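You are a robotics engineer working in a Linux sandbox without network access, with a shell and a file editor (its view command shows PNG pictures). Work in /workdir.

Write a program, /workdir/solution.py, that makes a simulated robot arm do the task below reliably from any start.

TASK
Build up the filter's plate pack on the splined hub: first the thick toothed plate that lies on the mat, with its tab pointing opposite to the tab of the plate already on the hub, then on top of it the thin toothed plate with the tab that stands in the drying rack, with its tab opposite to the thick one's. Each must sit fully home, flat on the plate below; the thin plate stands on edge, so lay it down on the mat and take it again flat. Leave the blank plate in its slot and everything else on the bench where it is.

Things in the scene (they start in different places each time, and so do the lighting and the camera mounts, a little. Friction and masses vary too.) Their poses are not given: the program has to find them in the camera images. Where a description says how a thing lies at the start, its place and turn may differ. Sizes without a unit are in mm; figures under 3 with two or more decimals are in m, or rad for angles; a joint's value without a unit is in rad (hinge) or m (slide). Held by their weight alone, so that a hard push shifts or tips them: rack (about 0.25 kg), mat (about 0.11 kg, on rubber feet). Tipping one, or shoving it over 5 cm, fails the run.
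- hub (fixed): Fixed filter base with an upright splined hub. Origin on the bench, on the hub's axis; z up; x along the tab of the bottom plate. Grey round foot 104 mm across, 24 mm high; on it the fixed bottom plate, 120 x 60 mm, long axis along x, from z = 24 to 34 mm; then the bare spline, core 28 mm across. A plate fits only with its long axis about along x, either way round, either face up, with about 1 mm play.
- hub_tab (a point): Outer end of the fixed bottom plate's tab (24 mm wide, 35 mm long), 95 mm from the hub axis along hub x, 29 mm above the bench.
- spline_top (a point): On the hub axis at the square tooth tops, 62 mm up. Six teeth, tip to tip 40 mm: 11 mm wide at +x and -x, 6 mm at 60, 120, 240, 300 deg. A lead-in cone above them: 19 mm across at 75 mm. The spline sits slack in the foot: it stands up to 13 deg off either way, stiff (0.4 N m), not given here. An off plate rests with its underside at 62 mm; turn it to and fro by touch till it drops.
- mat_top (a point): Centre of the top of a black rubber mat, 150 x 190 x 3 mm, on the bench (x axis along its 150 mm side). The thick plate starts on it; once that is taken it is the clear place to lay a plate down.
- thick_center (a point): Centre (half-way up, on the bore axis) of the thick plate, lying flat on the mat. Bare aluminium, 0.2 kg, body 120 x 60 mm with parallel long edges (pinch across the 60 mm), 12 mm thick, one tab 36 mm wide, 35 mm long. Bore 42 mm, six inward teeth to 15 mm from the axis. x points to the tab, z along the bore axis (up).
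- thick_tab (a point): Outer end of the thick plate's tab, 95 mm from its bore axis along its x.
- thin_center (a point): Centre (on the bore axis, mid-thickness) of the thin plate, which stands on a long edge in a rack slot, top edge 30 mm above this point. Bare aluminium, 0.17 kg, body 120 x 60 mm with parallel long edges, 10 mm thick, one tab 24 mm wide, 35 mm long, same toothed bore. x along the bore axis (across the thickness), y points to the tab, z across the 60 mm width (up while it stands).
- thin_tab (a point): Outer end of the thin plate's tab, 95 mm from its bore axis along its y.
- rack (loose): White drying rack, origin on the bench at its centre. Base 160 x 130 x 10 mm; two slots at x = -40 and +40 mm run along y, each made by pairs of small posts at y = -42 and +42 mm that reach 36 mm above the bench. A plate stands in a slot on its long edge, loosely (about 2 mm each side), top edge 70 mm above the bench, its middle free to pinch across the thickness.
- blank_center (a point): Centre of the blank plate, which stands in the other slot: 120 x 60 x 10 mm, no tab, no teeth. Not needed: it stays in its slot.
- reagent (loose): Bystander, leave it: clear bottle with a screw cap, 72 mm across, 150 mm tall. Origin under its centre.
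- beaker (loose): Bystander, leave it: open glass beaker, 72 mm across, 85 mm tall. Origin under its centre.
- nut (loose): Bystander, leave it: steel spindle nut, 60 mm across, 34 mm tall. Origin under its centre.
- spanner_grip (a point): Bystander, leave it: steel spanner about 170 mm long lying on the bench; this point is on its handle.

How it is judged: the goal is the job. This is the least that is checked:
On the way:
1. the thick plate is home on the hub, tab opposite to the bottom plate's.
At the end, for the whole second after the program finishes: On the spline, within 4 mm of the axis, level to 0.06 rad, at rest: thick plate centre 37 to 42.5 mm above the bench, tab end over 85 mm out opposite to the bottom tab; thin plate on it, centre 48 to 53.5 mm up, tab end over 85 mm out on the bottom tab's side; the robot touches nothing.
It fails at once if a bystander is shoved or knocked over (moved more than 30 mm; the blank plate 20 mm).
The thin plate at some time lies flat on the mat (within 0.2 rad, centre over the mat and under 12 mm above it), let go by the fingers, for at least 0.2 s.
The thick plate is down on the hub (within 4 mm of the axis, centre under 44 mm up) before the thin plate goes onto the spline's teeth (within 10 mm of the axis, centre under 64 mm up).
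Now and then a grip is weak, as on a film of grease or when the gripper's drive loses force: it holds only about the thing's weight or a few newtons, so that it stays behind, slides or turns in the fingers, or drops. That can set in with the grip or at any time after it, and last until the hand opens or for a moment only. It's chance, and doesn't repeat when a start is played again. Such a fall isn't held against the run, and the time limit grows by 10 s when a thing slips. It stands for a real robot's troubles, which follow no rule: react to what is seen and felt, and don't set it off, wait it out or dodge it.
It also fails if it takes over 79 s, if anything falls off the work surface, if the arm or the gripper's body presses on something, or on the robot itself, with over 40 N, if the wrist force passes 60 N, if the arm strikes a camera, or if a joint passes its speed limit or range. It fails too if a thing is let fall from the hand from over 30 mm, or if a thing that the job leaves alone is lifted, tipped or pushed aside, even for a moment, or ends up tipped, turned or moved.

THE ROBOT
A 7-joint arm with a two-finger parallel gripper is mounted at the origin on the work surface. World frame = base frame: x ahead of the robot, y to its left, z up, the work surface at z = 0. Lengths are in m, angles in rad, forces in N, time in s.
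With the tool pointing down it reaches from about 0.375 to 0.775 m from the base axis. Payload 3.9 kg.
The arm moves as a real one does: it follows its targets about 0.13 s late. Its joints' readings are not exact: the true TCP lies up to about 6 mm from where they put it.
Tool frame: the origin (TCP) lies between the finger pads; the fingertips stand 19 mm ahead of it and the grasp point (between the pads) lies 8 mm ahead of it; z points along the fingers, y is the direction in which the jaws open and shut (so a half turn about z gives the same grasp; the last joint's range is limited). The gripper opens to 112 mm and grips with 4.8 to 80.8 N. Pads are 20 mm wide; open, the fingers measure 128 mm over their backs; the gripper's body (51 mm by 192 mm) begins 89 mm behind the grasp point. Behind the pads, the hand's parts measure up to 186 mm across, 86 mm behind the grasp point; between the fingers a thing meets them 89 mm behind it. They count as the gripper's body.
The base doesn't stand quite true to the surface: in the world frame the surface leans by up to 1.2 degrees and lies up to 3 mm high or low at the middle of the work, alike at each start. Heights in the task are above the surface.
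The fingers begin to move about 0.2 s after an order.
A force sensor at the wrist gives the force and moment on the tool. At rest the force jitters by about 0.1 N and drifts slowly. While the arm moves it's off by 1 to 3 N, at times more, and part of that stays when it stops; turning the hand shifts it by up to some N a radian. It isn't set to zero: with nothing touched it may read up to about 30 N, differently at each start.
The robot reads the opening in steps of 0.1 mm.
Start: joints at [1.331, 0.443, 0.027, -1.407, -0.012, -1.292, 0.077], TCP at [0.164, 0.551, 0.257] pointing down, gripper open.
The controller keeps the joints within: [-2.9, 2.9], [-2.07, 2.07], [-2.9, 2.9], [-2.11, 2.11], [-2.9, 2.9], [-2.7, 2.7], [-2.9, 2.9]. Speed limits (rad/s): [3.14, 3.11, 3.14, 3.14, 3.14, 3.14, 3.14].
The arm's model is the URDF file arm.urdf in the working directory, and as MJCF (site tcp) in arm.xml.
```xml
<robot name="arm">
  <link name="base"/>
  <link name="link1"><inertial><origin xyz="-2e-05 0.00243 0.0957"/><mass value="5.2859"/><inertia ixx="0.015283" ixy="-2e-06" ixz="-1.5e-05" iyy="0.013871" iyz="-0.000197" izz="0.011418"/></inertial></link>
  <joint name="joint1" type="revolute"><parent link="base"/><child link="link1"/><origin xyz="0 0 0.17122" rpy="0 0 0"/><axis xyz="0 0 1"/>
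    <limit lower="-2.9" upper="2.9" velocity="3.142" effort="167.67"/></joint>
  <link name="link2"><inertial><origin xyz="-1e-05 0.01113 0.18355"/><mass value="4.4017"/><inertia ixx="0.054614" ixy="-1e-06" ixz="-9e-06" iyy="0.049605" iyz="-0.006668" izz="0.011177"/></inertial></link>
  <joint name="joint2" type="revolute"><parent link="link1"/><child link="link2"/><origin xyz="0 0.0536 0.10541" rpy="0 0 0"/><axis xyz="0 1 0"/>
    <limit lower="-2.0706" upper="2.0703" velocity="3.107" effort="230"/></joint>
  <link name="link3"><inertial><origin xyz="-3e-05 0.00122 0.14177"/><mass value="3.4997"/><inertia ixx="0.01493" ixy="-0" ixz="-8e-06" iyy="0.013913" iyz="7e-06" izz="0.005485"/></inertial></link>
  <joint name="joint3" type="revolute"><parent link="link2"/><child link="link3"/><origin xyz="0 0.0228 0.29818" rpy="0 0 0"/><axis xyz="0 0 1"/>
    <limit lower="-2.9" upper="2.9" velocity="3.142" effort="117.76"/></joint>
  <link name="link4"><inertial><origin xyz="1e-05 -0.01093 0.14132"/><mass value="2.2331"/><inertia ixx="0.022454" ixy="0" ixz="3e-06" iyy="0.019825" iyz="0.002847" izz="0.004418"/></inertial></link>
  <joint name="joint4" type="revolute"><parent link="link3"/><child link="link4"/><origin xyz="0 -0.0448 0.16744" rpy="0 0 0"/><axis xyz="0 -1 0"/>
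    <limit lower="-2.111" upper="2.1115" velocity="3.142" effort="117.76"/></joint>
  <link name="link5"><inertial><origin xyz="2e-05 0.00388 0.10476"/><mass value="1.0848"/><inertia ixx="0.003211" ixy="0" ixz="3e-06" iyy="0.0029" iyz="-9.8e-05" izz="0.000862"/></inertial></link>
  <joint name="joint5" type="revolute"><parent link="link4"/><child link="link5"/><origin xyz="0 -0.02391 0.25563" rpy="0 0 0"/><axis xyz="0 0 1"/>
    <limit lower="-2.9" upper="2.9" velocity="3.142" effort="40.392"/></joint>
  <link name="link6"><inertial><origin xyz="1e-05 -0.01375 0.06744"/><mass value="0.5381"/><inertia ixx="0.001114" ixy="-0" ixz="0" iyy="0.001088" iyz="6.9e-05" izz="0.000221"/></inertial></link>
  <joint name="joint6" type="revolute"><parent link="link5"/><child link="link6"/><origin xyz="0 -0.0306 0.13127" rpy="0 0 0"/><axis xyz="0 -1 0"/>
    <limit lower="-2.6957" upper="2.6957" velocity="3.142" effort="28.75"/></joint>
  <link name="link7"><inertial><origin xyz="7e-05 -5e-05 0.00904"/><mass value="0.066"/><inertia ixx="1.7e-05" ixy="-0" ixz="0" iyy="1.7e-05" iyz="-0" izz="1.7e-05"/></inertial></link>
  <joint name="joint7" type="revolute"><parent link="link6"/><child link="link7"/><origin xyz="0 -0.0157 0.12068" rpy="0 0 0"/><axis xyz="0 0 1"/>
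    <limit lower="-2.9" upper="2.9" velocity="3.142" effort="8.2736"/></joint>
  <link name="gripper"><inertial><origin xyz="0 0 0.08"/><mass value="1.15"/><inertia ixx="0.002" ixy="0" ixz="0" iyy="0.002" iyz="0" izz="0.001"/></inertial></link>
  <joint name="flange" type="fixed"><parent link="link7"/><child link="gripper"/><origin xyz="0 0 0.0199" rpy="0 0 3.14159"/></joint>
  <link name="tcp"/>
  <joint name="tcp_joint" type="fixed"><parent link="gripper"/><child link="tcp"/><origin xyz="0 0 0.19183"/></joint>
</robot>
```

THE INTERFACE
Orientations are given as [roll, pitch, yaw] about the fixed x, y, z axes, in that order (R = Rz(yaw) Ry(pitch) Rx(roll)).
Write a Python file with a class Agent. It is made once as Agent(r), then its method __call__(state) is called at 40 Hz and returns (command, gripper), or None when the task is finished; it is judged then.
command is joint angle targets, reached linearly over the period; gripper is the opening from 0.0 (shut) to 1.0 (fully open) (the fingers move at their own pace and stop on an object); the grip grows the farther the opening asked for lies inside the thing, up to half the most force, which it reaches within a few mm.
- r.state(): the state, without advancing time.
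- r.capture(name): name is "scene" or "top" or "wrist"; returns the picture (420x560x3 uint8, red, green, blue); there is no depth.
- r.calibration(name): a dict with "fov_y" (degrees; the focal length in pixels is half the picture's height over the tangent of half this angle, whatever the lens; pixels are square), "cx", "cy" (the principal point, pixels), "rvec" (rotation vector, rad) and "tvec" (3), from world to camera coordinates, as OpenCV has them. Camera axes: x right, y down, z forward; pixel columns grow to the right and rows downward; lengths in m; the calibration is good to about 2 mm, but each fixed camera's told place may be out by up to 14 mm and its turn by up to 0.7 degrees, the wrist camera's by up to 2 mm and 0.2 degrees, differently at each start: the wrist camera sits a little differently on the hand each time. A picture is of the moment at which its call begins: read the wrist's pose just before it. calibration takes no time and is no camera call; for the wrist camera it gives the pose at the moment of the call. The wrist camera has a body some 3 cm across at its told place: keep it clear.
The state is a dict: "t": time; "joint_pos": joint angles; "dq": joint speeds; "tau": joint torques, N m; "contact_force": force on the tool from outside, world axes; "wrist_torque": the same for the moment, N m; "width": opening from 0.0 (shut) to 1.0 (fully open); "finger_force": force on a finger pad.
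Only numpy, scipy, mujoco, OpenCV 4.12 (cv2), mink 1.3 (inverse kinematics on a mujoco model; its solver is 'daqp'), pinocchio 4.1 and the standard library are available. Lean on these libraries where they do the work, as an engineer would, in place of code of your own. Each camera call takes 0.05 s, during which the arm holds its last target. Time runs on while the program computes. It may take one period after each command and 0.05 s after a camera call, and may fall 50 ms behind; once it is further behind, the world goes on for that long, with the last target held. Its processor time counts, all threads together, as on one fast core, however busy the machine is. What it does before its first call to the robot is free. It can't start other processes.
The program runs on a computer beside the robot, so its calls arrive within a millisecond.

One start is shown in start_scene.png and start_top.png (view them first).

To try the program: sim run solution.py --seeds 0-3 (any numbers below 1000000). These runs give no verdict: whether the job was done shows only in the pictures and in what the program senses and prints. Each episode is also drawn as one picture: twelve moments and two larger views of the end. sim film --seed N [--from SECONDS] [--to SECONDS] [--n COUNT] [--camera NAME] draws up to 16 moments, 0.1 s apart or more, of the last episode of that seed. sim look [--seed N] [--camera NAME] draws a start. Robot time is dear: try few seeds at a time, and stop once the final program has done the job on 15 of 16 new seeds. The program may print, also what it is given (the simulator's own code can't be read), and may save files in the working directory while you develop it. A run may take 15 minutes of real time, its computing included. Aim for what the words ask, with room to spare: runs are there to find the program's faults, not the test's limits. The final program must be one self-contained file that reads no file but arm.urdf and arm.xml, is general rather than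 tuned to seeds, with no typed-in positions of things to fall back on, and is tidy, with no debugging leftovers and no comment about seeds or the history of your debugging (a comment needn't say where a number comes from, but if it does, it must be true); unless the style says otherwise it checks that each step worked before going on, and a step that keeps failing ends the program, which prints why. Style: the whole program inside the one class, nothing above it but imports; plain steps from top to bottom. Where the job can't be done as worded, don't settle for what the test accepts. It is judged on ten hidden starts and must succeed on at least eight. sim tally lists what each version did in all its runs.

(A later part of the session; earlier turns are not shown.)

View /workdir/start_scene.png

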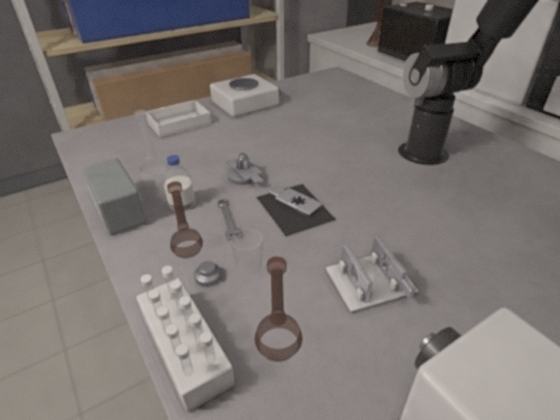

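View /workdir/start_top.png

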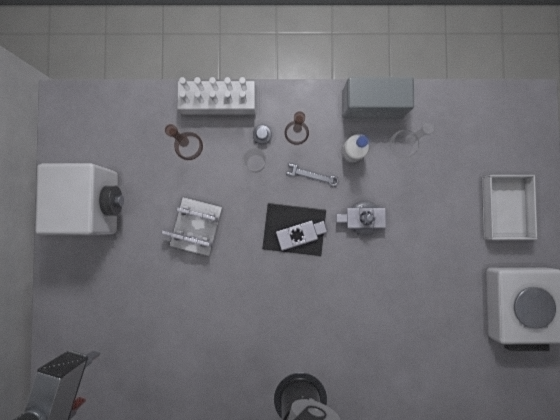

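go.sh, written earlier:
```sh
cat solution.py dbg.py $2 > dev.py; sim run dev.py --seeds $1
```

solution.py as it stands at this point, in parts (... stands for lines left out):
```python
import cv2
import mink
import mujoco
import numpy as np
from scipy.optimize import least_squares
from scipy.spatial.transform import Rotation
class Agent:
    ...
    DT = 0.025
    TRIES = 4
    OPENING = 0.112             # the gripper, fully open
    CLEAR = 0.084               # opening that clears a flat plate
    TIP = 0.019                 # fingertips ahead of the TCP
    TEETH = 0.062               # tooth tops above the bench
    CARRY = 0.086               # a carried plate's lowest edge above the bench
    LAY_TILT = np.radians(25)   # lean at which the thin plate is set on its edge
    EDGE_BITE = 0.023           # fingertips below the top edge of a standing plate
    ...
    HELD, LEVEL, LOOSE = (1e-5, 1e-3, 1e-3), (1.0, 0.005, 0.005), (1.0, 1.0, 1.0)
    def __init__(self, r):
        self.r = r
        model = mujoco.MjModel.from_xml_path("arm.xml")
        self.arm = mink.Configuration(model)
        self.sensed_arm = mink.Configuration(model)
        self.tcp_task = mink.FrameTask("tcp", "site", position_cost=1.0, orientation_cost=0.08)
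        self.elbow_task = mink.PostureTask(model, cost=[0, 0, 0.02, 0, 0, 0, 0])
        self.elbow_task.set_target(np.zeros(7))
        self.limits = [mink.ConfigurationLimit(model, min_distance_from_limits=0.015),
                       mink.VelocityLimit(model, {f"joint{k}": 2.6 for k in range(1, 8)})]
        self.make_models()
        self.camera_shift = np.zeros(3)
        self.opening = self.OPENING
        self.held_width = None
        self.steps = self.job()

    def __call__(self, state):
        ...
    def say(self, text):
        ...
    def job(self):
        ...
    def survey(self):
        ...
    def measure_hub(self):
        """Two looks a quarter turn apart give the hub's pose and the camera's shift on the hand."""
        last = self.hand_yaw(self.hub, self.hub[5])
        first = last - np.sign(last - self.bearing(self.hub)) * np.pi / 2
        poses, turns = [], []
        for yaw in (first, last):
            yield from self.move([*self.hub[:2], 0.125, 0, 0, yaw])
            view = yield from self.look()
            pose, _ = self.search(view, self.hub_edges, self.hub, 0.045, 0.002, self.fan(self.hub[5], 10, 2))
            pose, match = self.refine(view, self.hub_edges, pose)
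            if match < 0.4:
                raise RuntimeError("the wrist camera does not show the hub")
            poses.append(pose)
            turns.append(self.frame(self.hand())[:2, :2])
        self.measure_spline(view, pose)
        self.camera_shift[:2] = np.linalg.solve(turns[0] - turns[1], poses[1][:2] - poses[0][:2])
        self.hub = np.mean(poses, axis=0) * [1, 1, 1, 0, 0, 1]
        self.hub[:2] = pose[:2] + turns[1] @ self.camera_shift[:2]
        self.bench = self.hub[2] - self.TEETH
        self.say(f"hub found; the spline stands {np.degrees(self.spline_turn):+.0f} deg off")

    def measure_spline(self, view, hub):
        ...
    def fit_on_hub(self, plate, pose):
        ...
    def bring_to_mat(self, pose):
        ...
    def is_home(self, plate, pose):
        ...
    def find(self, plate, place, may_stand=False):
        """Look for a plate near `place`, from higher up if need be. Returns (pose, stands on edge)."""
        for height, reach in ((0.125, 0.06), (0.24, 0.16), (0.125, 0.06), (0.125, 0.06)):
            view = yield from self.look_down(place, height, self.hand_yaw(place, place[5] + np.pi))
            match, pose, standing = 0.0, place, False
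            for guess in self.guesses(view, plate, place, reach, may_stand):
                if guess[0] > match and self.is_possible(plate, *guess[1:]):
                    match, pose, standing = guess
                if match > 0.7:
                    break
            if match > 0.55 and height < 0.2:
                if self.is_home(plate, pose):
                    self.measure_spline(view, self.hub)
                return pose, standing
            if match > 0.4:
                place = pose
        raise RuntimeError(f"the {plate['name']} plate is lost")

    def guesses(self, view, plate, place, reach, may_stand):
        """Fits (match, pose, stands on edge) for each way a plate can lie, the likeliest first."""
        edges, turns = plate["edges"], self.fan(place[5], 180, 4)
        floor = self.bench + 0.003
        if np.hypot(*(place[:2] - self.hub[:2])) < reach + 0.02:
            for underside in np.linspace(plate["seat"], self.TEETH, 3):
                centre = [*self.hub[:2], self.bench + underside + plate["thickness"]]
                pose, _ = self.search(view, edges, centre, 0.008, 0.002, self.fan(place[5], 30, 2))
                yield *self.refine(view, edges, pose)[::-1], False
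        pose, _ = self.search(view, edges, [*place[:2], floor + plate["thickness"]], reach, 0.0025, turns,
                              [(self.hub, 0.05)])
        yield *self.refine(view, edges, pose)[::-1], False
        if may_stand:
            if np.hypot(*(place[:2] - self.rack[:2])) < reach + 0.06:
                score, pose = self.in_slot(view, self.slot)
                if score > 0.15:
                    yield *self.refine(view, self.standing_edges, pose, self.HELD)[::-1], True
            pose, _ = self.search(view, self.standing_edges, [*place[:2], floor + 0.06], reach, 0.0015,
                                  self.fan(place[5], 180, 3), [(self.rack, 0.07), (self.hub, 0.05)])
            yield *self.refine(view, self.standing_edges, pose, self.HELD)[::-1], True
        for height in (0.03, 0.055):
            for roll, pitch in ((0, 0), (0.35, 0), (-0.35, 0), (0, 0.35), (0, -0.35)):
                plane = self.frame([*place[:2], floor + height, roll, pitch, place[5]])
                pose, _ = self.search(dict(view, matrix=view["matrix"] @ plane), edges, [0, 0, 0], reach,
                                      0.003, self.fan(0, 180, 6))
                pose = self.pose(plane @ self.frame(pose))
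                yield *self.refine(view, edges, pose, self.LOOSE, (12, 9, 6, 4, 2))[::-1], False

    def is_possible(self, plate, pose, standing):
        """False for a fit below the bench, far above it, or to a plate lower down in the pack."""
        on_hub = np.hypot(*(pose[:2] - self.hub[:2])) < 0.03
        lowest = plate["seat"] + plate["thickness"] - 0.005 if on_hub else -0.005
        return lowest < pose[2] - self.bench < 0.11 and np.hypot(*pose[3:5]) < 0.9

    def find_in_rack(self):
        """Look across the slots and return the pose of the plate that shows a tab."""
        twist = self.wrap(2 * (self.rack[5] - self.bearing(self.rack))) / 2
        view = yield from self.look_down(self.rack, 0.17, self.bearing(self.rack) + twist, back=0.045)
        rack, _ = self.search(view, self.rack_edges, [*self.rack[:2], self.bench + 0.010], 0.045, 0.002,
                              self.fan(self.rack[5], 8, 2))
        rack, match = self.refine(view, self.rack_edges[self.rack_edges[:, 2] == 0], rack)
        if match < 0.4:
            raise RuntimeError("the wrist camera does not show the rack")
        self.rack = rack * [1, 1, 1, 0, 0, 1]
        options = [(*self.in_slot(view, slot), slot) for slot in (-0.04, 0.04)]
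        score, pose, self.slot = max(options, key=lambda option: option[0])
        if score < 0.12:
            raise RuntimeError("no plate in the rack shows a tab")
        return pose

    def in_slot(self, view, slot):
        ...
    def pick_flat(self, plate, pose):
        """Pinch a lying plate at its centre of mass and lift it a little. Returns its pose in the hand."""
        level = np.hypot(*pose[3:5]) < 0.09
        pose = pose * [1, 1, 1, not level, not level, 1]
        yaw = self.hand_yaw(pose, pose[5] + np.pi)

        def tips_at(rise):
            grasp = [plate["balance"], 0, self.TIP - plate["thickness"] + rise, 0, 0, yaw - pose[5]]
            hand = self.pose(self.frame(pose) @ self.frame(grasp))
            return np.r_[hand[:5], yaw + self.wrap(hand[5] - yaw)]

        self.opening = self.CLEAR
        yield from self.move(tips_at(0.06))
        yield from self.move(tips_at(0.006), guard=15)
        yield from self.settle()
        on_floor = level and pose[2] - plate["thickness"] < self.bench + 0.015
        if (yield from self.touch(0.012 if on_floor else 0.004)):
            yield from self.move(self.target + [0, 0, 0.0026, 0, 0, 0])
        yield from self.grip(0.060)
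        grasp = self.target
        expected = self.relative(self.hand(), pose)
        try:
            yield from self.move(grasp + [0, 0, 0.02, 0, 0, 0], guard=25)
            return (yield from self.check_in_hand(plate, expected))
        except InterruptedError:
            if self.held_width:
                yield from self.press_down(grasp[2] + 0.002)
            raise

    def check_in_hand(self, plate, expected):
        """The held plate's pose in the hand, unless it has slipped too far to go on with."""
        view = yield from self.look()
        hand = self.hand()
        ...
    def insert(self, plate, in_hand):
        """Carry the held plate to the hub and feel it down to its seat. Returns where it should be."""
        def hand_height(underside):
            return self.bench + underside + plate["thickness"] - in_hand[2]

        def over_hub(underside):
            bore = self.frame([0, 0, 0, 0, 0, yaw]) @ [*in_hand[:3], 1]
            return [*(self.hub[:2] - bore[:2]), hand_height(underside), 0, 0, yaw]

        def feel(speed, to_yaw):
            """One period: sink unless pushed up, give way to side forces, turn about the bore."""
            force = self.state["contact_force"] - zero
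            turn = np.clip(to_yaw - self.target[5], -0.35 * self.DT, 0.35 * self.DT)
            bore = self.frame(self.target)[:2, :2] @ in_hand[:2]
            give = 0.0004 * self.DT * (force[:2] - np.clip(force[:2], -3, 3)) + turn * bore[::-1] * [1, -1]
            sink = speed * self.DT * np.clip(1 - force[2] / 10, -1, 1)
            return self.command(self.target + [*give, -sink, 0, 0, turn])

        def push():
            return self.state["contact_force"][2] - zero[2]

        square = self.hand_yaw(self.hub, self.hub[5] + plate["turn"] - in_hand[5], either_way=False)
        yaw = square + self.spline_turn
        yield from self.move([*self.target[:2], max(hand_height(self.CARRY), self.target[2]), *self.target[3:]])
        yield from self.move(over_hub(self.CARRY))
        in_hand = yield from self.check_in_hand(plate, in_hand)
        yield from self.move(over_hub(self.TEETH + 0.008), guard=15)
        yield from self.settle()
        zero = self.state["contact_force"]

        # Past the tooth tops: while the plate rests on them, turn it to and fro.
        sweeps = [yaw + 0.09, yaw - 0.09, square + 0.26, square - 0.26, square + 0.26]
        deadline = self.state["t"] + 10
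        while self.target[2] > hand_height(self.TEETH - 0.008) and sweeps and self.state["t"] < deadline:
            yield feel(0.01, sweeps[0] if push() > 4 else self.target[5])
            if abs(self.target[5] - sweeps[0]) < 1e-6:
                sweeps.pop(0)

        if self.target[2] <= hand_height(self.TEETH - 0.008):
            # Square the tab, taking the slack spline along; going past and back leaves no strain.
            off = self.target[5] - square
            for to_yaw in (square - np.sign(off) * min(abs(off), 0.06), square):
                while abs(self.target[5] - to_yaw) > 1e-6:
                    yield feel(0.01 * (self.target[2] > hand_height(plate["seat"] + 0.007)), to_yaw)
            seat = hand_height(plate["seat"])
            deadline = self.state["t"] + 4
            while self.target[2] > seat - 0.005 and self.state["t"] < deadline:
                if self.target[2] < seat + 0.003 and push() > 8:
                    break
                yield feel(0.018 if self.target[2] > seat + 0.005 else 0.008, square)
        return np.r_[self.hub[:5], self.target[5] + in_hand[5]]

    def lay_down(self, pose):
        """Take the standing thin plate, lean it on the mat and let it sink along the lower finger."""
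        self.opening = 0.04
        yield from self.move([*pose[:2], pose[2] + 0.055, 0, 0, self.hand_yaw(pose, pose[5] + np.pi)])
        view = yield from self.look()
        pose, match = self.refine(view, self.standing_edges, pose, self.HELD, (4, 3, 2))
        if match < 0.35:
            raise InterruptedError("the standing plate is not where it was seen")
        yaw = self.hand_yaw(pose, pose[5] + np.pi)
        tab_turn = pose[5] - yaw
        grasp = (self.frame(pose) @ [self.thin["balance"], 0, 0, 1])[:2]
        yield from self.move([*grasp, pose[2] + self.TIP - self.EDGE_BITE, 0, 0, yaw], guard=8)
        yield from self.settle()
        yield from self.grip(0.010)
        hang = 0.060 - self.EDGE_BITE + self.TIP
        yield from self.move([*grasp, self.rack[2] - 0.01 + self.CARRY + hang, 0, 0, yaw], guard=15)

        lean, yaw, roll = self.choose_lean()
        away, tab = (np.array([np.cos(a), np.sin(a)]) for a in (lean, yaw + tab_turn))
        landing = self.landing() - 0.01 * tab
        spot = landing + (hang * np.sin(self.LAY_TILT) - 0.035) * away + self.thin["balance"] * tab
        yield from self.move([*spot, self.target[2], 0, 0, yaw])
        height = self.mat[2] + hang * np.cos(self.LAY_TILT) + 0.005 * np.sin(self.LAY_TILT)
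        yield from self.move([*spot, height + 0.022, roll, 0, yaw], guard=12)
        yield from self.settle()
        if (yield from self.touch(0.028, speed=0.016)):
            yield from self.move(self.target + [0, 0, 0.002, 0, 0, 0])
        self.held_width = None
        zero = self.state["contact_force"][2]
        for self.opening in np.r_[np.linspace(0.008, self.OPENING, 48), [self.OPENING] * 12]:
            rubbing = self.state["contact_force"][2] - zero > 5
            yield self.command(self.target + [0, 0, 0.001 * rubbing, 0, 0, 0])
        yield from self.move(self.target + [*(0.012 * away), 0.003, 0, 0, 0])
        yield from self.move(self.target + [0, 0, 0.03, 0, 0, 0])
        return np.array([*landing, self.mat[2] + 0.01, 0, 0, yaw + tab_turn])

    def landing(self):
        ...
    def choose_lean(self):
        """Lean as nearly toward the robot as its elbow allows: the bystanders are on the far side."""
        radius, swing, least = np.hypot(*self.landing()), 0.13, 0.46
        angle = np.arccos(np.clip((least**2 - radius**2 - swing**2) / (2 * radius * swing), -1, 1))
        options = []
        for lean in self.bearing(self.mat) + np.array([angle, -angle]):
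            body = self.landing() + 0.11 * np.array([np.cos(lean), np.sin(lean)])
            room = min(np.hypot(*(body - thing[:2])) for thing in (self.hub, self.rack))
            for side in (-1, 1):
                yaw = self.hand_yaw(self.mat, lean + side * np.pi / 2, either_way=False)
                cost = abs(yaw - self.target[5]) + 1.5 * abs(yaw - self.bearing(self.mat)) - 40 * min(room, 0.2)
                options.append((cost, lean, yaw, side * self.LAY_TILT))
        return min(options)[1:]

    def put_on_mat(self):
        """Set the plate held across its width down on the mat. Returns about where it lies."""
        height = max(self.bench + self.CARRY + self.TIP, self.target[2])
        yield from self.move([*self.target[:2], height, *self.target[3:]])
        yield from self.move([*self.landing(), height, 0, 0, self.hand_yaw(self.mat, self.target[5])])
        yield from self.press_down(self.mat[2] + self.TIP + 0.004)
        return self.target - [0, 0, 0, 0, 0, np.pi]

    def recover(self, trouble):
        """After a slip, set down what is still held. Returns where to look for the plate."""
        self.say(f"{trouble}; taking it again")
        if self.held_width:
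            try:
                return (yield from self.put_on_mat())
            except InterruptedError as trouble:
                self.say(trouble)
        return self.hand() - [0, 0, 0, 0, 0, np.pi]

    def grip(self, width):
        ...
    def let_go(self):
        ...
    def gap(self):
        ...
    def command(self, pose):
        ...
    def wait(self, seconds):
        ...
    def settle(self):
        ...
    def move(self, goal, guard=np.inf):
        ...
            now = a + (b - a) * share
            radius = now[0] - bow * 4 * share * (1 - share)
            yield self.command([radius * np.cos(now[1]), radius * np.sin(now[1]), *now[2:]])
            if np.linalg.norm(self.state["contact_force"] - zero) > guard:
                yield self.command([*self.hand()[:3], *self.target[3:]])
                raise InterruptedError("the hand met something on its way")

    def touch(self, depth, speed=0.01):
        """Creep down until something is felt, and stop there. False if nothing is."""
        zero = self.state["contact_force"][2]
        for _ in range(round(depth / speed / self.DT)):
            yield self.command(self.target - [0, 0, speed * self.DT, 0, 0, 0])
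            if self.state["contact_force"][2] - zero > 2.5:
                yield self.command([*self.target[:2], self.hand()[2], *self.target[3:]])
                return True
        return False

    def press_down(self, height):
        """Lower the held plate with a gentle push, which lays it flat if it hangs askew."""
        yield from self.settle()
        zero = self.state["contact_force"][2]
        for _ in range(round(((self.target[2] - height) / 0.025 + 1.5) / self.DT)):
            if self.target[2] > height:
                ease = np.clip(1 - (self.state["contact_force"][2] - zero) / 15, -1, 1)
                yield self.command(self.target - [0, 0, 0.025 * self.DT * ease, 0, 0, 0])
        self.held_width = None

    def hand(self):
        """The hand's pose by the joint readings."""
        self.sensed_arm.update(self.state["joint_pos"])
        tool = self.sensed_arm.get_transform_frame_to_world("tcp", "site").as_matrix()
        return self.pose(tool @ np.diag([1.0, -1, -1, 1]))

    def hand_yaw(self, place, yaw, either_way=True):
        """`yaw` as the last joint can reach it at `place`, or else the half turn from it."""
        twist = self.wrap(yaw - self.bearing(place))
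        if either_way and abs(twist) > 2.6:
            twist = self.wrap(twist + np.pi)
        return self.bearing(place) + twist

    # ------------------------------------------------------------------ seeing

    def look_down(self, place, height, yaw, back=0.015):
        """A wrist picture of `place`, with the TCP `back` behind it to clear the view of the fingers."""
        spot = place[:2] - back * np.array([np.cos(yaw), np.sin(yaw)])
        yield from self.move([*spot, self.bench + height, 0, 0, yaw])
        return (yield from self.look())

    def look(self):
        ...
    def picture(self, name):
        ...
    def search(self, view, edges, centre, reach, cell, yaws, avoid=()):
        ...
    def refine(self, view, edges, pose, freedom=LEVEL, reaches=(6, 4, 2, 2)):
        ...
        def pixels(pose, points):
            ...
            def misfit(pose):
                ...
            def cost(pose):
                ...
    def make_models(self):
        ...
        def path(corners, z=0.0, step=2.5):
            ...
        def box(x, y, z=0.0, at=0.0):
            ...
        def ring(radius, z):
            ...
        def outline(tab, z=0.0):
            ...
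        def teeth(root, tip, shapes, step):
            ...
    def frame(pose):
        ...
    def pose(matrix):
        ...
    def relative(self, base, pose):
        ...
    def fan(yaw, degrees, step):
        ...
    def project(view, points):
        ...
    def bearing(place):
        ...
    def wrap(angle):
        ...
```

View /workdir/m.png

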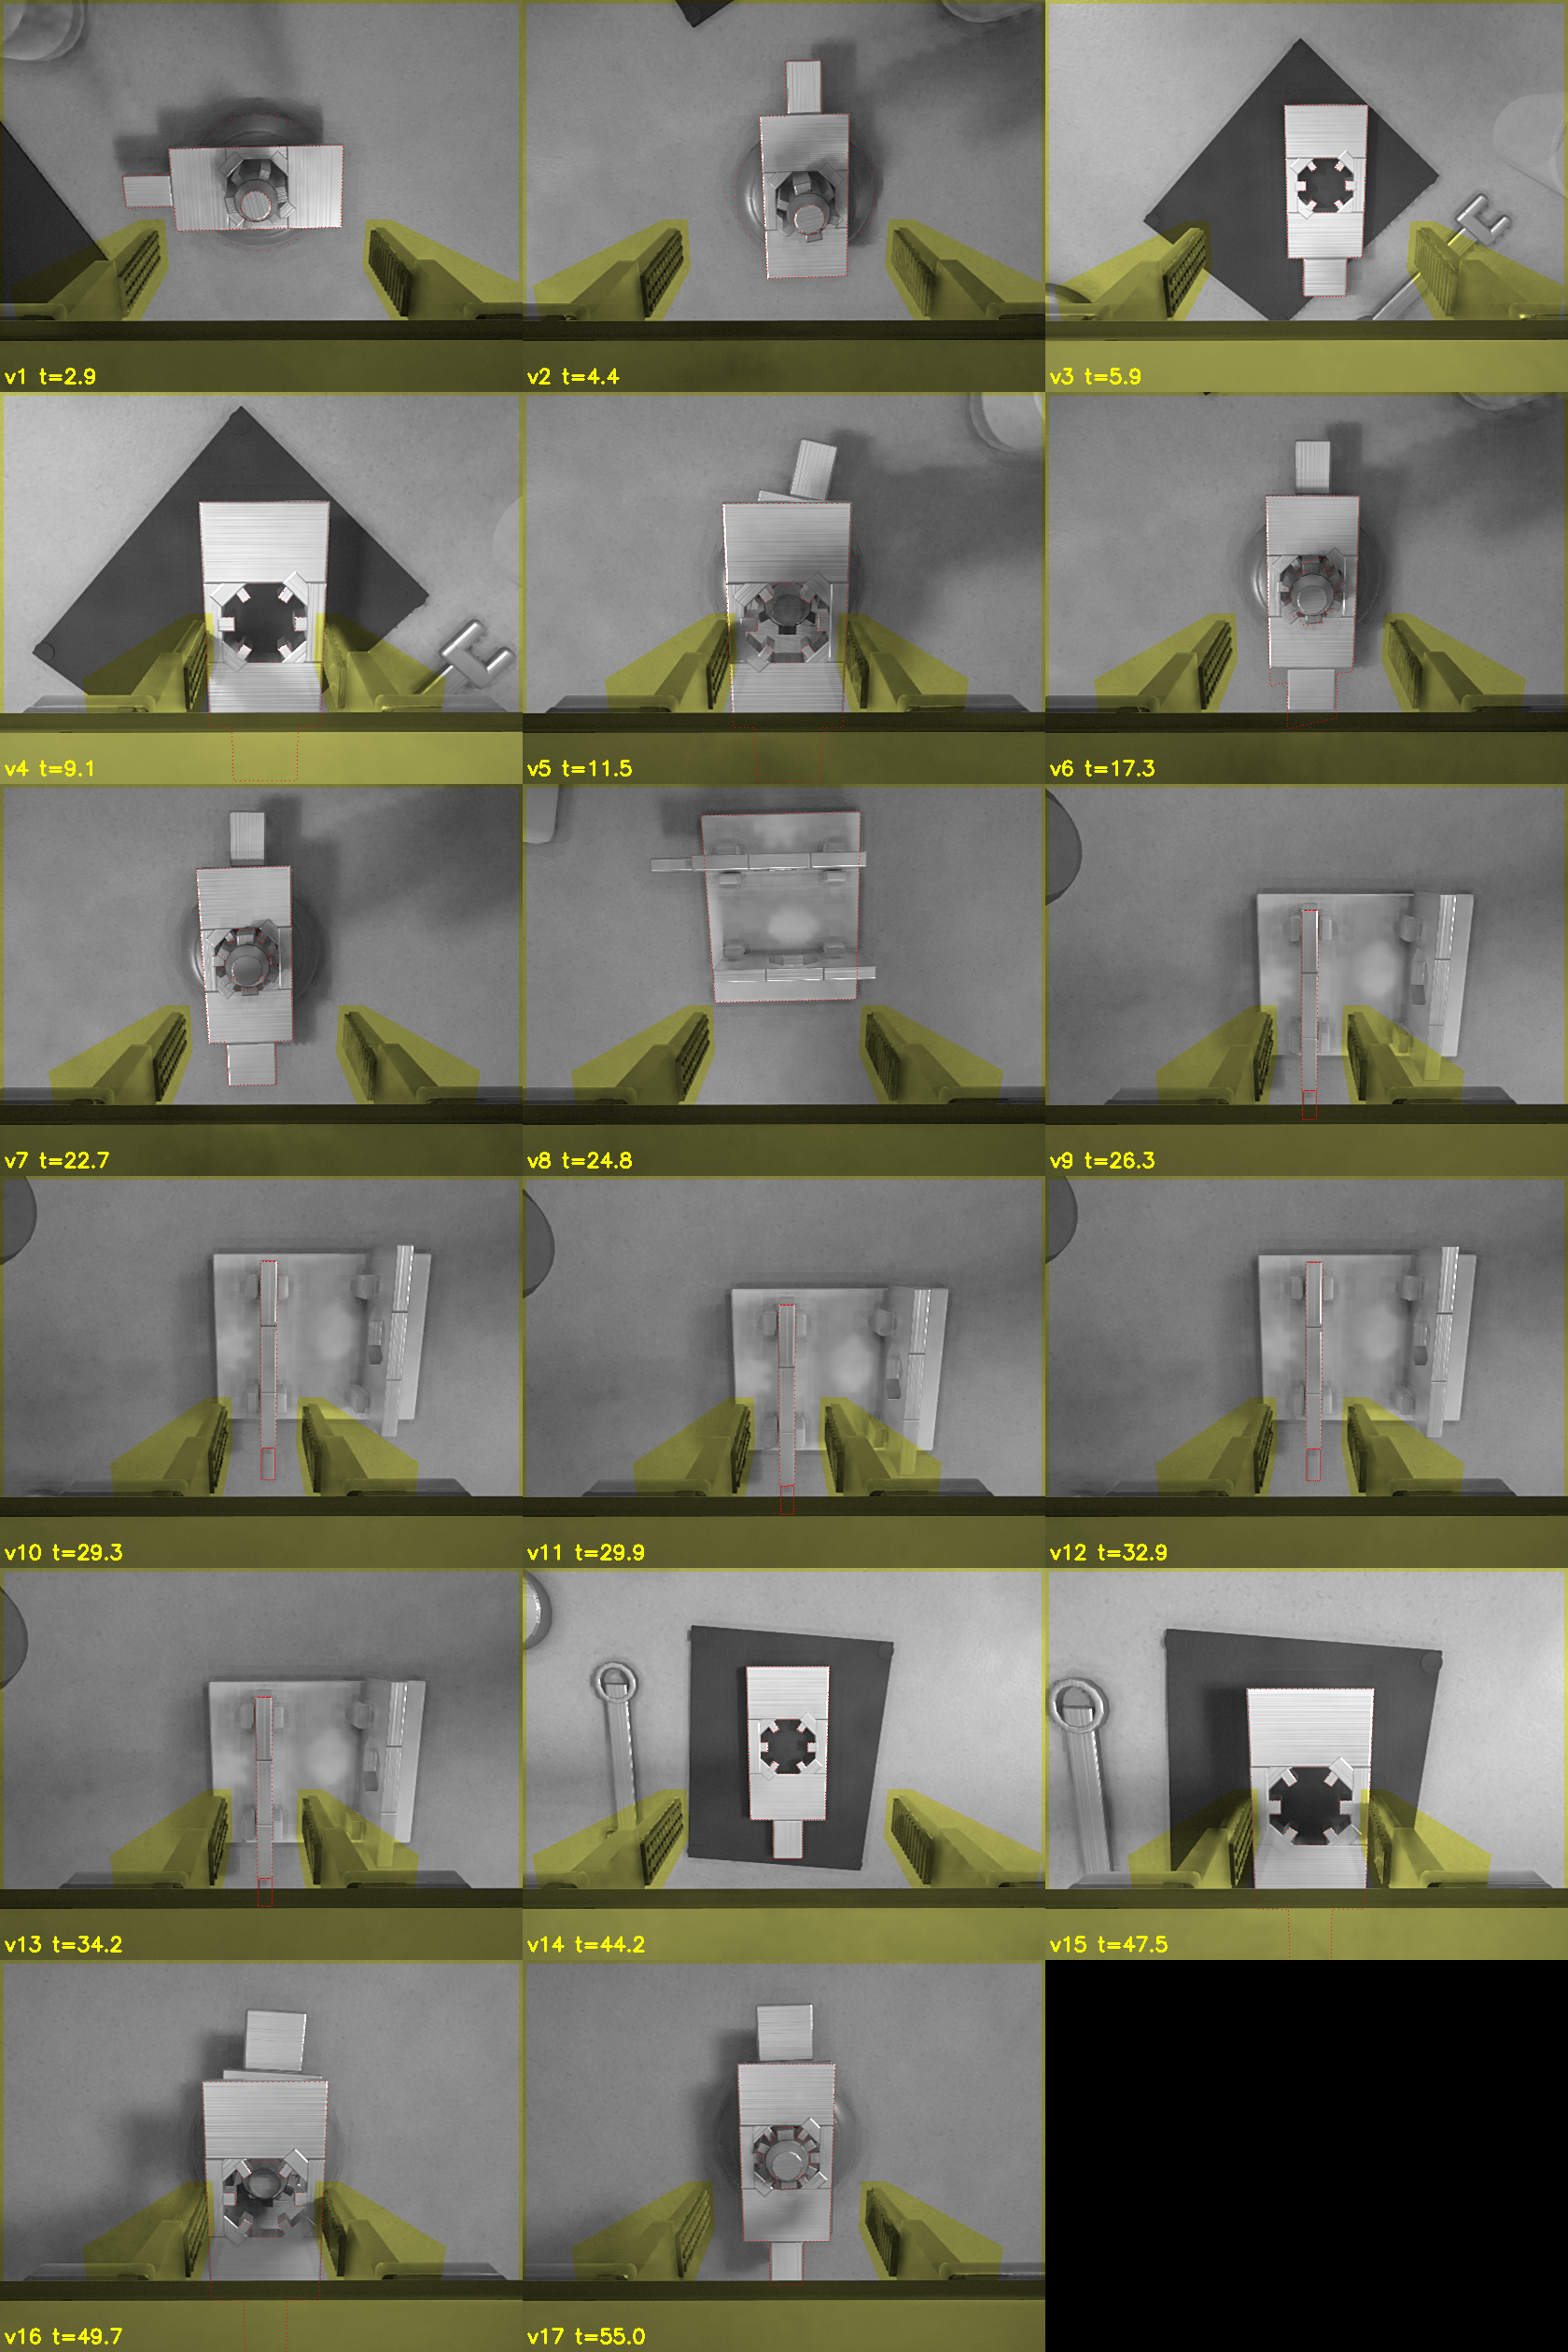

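```bash
cd /workdir; cat > ed.py <<'E'
s=open('solution.py').read()
def rep(x,y):
    global s
    assert s.count(x)==1,x
    s=s.replace(x,y)
rep('''    def hand_yaw(self, place, yaw, either_way=True):
        """`yaw` as the last joint can reach it at `place`, or else the half turn from it."""
        twist = self.wrap(yaw - self.bearing(place))
        if either_way and abs(twist) > 2.6:
            twist = self.wrap(twist + np.pi)
        return self.bearing(place) + twist
''','''    def twist(self, place, yaw):
        """How far the last joint stands from its middle with the hand at `place` and `yaw`."""
        return self.wrap(yaw - self.bearing(place))

    def along(self, place, axis, hub_axis=None):
        """Of the two hand yaws along `axis`, the nearer one that the last joint reaches at `place`.

        With `hub_axis`, the joint must also reach the yaw that turns `axis` to it over the hub.
        """
        def cost(flip):
            twist = self.twist(place, axis + flip)
            later = 0 if hub_axis is None else self.twist(self.hub, hub_axis + flip)
            beyond = max(0, abs(twist) - 2.7, abs(later) - 2.55)
            return abs(twist - self.twist(self.target, self.target[5])) + 100 * beyond

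        return self.bearing(place) + self.twist(place, axis + min(0, np.pi, key=cost))
''')
rep('''        last = self.hand_yaw(self.hub, self.hub[5])
        first = last - np.sign(last - self.bearing(self.hub)) * np.pi / 2
''','''        last = self.along(self.hub, self.hub[5])
        first = last - np.sign(self.twist(self.hub, last)) * np.pi / 2
''')
rep('self.hand_yaw(place, place[5] + np.pi))','self.along(place, place[5]))')
rep('''        twist = self.wrap(2 * (self.rack[5] - self.bearing(self.rack))) / 2
''','''        twist = self.wrap(2 * self.twist(self.rack, self.rack[5])) / 2
''')
rep('''        yaw = self.hand_yaw(pose, pose[5] + np.pi)

        def tips''','''        yaw = self.along(pose, pose[5], self.hub[5] + plate["turn"])

        def tips''')
rep('''        square = self.hand_yaw(self.hub, self.hub[5] + plate["turn"] - in_hand[5], either_way=False)
''','''        square = self.bearing(self.hub) + self.twist(self.hub, self.hub[5] + plate["turn"] - in_hand[5])
''')
rep('self.hand_yaw(pose, pose[5] + np.pi)])','self.along(pose, pose[5])])')
rep('yaw = self.hand_yaw(pose, pose[5] + np.pi)','yaw = self.along(pose, pose[5])')
rep('yaw = self.hand_yaw(self.mat, lean + side * np.pi / 2, either_way=False)','yaw = self.bearing(self.mat) + self.twist(self.mat, lean + side * np.pi / 2)')
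rep('''height, 0, 0, self.hand_yaw(self.mat, self.target[5])])''','''height, 0, 0, self.along(self.mat, self.mat[5] + np.pi / 2)])''')
rep('return self.target - [0, 0, 0, 0, 0, np.pi]','return self.target')
rep('return self.hand() - [0, 0, 0, 0, 0, np.pi]','return self.hand()')
rep('''                pose, _ = self.search(view, edges, centre, 0.008, 0.002, self.fan(place[5], 30, 2))
''','''                pose, _ = self.search(view, edges, centre, 0.008, 0.002,
                                      self.fan(self.hub[5] + plate["turn"], 30, 2))
''')
rep('''            match, pose, standing = 0.0, place, False
            for guess in self.guesses(view, plate, place, reach, may_stand):
                if guess[0] > match and self.is_possible(plate, *guess[1:]):
                    match, pose, standing = guess
                if match > 0.7:
                    break
            if match > 0.55 and height < 0.2:
''','''            match, pose, standing = 0.0, place, False
            for fit, share, stands in self.guesses(view, plate, place, reach, may_stand):
                share -= 0.3 * np.hypot(*fit[3:5])      # a leaning fit has to be clearly better
                if share > match and self.is_possible(plate, fit):
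                    match, pose, standing = share, fit, stands
                if match > 0.6:
                    break
            if match > 0.5 and height < 0.2:
''')
s=s.replace('[::-1], False',', False').replace('[::-1], True',', True')
rep('Fits (match, pose, stands on edge)','Fits (pose, share matched, stands on edge)')
rep('def is_possible(self, plate, pose, standing):','def is_possible(self, plate, pose):')
rep('''        if (yield from self.touch(0.012 if on_floor else 0.004)):
            yield from self.move(self.target + [0, 0, 0.0026, 0, 0, 0])
        yield from self.grip(0.060)
        grasp = self.target
        expected = self.relative(self.hand(), pose)
        try:
            yield from self.move(grasp + [0, 0, 0.02, 0, 0, 0], guard=25)
            return (yield from self.check_in_hand(plate, expected))
        except InterruptedError:
            if self.held_width:
                yield from self.press_down(grasp[2] + 0.002)
            raise
''','''        yield from self.touch(0.012 if on_floor else 0.004)
        yield from self.grip(0.060)
        expected = self.relative(self.hand(), pose)
        yield from self.lift(0.02)
        return (yield from self.check_in_hand(plate, expected))

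    def lift(self, rise):
        """Lift the held plate slowly; if it catches or the grip goes weak, put it back."""
        start, zero = self.target[2], self.state["contact_force"]
        while self.target[2] < start + rise:
            speed = 0.05 if self.target[2] < start + 0.03 else 0.1
            yield self.command(self.target + [0, 0, speed * self.DT, 0, 0, 0])
            caught = np.linalg.norm(self.state["contact_force"] - zero) > 20
            if caught or self.state["finger_force"] < 15:
                yield from self.press_down(start)
                raise InterruptedError("the plate caught on something" if caught else "the grip went weak")
''')
rep('''        yield from self.move([*grasp, self.rack[2] - 0.01 + self.CARRY + hang, 0, 0, yaw], guard=15)
''','''        yield from self.lift(self.rack[2] - 0.01 + self.CARRY + hang - self.target[2])
''')
rep('''        if (yield from self.touch(0.028, speed=0.016)):
            yield from self.move(self.target + [0, 0, 0.002, 0, 0, 0])
''','''        yield from self.touch(0.028, speed=0.016)
''')
a=s.index('    def touch(');b=s.index('    def press_down')
s=s[:a]+'''    def touch(self, depth, speed=0.01):
        """Creep down by up to `depth`; if something is felt, back off until just clear of it."""
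        zero = self.state["contact_force"][2]
        for _ in range(round(depth / speed / self.DT)):
            yield self.command(self.target - [0, 0, speed * self.DT, 0, 0, 0])
            if self.state["contact_force"][2] - zero > 2.5:
                break
        else:
            return
        floor = self.hand()[2]
        for rise in np.arange(0, 0.006, 0.0004):
            yield self.command([*self.target[:2], floor + rise, *self.target[3:]])
            if self.state["contact_force"][2] - zero < 1.5:
                break
        yield self.command([*self.target[:2], floor + 0.001, *self.target[3:]])

'''+s[b:]
rep('''        spot = place[:2] - back''','''        self.opening = self.OPENING
        spot = place[:2] - back''')
open('solution.py','w').write(s)
E
python ed.py; sed -i 's/^VERB=True/VERB=False/' dbg.py
cat >> dbg.py <<'E'
def _find(s,plate,place,may_stand=False):
    p,st=yield from Base.find(s,plate,place,may_stand)
    print('      found',plate['name'],st,p*[1e3,1e3,1e3,57.3,57.3,57.3],'rel hub',(s.relative(s.hub,p)*[1e3,1e3,1e3,57.3,57.3,57.3]) if np.hypot(*(p-s.hub)[:2])<.05 else '', 'spl %.0f'%np.degrees(s.spline_turn))
    return p,st
Agent.find=_find
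_r=Agent.refine
def _ref(s,view,*a,**k):
    p,m=_r(s,view,*a,**k); s.fits.append('%d:%.2f'%(view['id'],m)); return p,m
Agent.refine=_ref
def _say(s,t):
    Base.say(s,t+'    '+' '.join(s.fits)); s.fits=[]
Agent.say=_say
E
bash go.sh 20-25
```

```text
seed 20: ran (45.28 s, 0.2 s of it while the program computed)
  peaks (forces smoothed over 0.04 s; joint_speed as a share of its limit): {'wrist_N': 13.58, 'joint_speed': 0.68}
  printed:
    DIR d/r_3177468
      3.4 s  hub found; the spline stands -9 deg off    1:0.77 2:0.75
          found thick False [446.1  96.7  22.2  -0.    0.9 325.7] rel hub  spl -9
          found thick False [494.  398.4  49.2  -0.    0.4 271.8] rel hub [  0.1  -0.3 -16.5  -0.    0.4 179.9] spl -3
     17.2 s  the thick plate is home    3:0.86 4:0.88 5:0.71 6:0.74
          found thin False [450.5 103.8  19.2  -0.1   0.1  26.1] rel hub  spl -3
     31.8 s  the thin plate lies flat on the mat    7:0.86 8:0.65 9:0.83
          found thin False [494.  398.7  59.7   0.1  -0.   91.8] rel hub [ 0.5 -0.4 -6.   0.1 -0.  -0. ] spl -3
     43.9 s  the thin plate is home    10:0.82 11:0.71 12:0.73
     43.9 s  the pack is built    
seed 21: ran (44.78 s, 0.17 s of it while the program computed)
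  peaks (forces smoothed over 0.04 s; joint_speed as a share of its limit): {'wrist_N': 17.79, 'joint_speed': 0.69}
  printed:
    DIR d/r_8314178
      4.7 s  hub found; the spline stands -5 deg off    1:0.80 2:0.74
          found thick False [516.6  51.6  20.3  -0.1   0.2 236.5] rel hub  spl -5
          found thick False [ 485.  -318.8   48.6   -0.    -0.5  237.1] rel hub [  0.   -0.4 -17.2  -0.   -0.5 179.9] spl -4
     17.8 s  the thick plate is home    3:0.98 4:0.77 5:0.69 6:0.72
          found thin False [515.9  20.6  18.6  -0.1   0.5  38.7] rel hub  spl -4
     32.1 s  the thin plate lies flat on the mat    7:0.91 8:0.64 9:0.85
          found thin False [ 484.9 -318.2   59.4    0.2    0.9   57. ] rel hub [ 0.5  0.  -6.3  0.2  0.9 -0.1] spl -4
     43.4 s  the thin plate is home    10:0.89 11:0.59 12:0.75
     43.4 s  the pack is built    
seed 22: ran (43.8 s, 0.2 s of it while the program computed)
  peaks (forces smoothed over 0.04 s; joint_speed as a share of its limit): {'wrist_N': 19.05, 'joint_speed': 0.68}
  printed:
    DIR d/r_14728756
      3.5 s  hub found; the spline stands +0 deg off    1:0.80 2:0.72
          found thick False [516.7   6.   20.1  -0.1   0.7 260.6] rel hub  spl 0
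          found thick False [547.9 373.4  46.7  -0.2   0.8 282.6] rel hub [   0.2   -0.6  -17.    -0.2    0.8 -179.9] spl -1
     16.5 s  the thick plate is home    3:0.91 4:0.90 5:0.86 6:0.70
          found thin False [514.8  -2.3  18.3  -0.1   0.3  35.9] rel hub  spl -1
     31.3 s  the thin plate lies flat on the mat    7:0.90 8:0.62 9:0.91
          found thin False [547.9 374.   57.3   0.3  -0.4 102.5] rel hub [ 0.8 -0.7 -6.4  0.3 -0.4 -0.1] spl 1
     42.5 s  the thin plate is home    10:0.97 11:0.66 12:0.72
     42.5 s  the pack is built    
seed 23: ran (46.54 s, 0.17 s of it while the program computed)
  peaks (forces smoothed over 0.04 s; joint_speed as a share of its limit): {'wrist_N': 14.58, 'joint_speed': 0.68}
  printed:
    DIR d/r_11592351
      4.7 s  hub found; the spline stands -3 deg off    1:0.81 2:0.69
          found thick False [458.2 -60.   23.5  -0.1   0.5 253.6] rel hub  spl -3
          found thick False [ 622.7 -331.3   48.9   -0.1    0.   238.9] rel hub [  0.3  -0.4 -16.7  -0.1   0.  179.9] spl -4
     18.3 s  the thick plate is home    3:0.92 4:0.94 5:0.81 6:0.75
          found thin False [466.2 -64.9  21.9   0.   -0.3 163.9] rel hub  spl -4
     33.5 s  the thin plate lies flat on the mat    7:0.91 8:0.55 9:0.83
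          found thin False [ 622.2 -331.3   59.7    0.     0.3   58.6] rel hub [-0.  -0.  -6.   0.   0.3 -0.4] spl -3
     45.2 s  the thin plate is home    10:0.94 11:0.77 12:0.71
     45.2 s  the pack is built    
seed 24: ran (48.6 s, 0.25 s of it while the program computed)
  peaks (forces smoothed over 0.04 s; joint_speed as a share of its limit): {'wrist_N': 11.7, 'joint_speed': 0.68}
  printed:
    DIR d/r_3312922
      3.5 s  hub found; the spline stands +7 deg off    1:0.73 2:0.74
          found thick False [577.4 118.4  18.8  -0.    0.6 247.8] rel hub  spl 7
      8.6 s  the grip went weak; taking it again    3:0.91
          found thick False [ 578.8  118.8   18.4    0.1    0.6 -112.3] rel hub  spl 7
          found thick False [482.8 377.   46.9  -0.2  -0.5 270.7] rel hub [   0.5   -0.   -16.7   -0.2   -0.5 -180. ] spl 4
     21.8 s  the thick plate is home    4:0.90 5:0.85 6:0.86 7:0.75
          found thin False [603.5  93.4  17.1   0.1  -0.1  99.5] rel hub  spl 4
     36.0 s  the thin plate lies flat on the mat    8:0.89 9:0.66 10:0.89
          found thin False [483.3 377.3  57.5   0.1   0.5  90.8] rel hub [ 0.7 -0.5 -6.1  0.1  0.5  0.1] spl 4
     47.2 s  the thin plate is home    11:0.89 12:0.71 13:0.76
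     47.2 s  the pack is built    
seed 25: ran (52.42 s, 0.17 s of it while the program computed)
  peaks (forces smoothed over 0.04 s; joint_speed as a share of its limit): {'wrist_N': 16.85, 'joint_speed': 0.68}
  printed:
    DIR d/r_11067135
      4.8 s  hub found; the spline stands -8 deg off    1:0.73 2:0.80
          found thick False [582.9 -64.6  19.3  -0.1   0.1 258.3] rel hub  spl -8
          found thick False [ 542.3 -387.4   47.6   -0.1   -0.1  259.7] rel hub [  -0.1    0.3  -17.8   -0.1   -0.1 -179.9] spl -3
     18.9 s  the thick plate is home    3:0.83 4:0.86 5:0.71 6:0.75
          found thin False [575.  -68.8  18.    0.1   0.3 109.8] rel hub  spl -3
     33.7 s  the thin plate lies flat on the mat    7:0.90 8:0.64 9:0.95
     38.3 s  the plate has slipped out of the fingers; taking it again    10:0.95
          found thin False [ 553.4  -86.9   17.9   -0.     0.2 -247.4] rel hub  spl -3
          found thin False [ 542.4 -388.2   59.8    0.1    0.    79.2] rel hub [-0.9  0.  -5.6  0.1  0.  -0.3] spl -4
     51.1 s  the thin plate is home    11:0.83 12:0.93 13:0.83 14:0.71
     51.1 s  the pack is built    
seed 20 drawn, picture: /workdir/pics/film_15_20.png
seed 21 drawn, picture: /workdir/pics/film_15_21.png
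seed 22 drawn, picture: /workdir/pics/film_15_22.png
seed 23 drawn, picture: /workdir/pics/film_15_23.png
seed 24 drawn, picture: /workdir/pics/film_15_24.png
seed 25 drawn, picture: /workdir/pics/film_15_25.png
6 run
```

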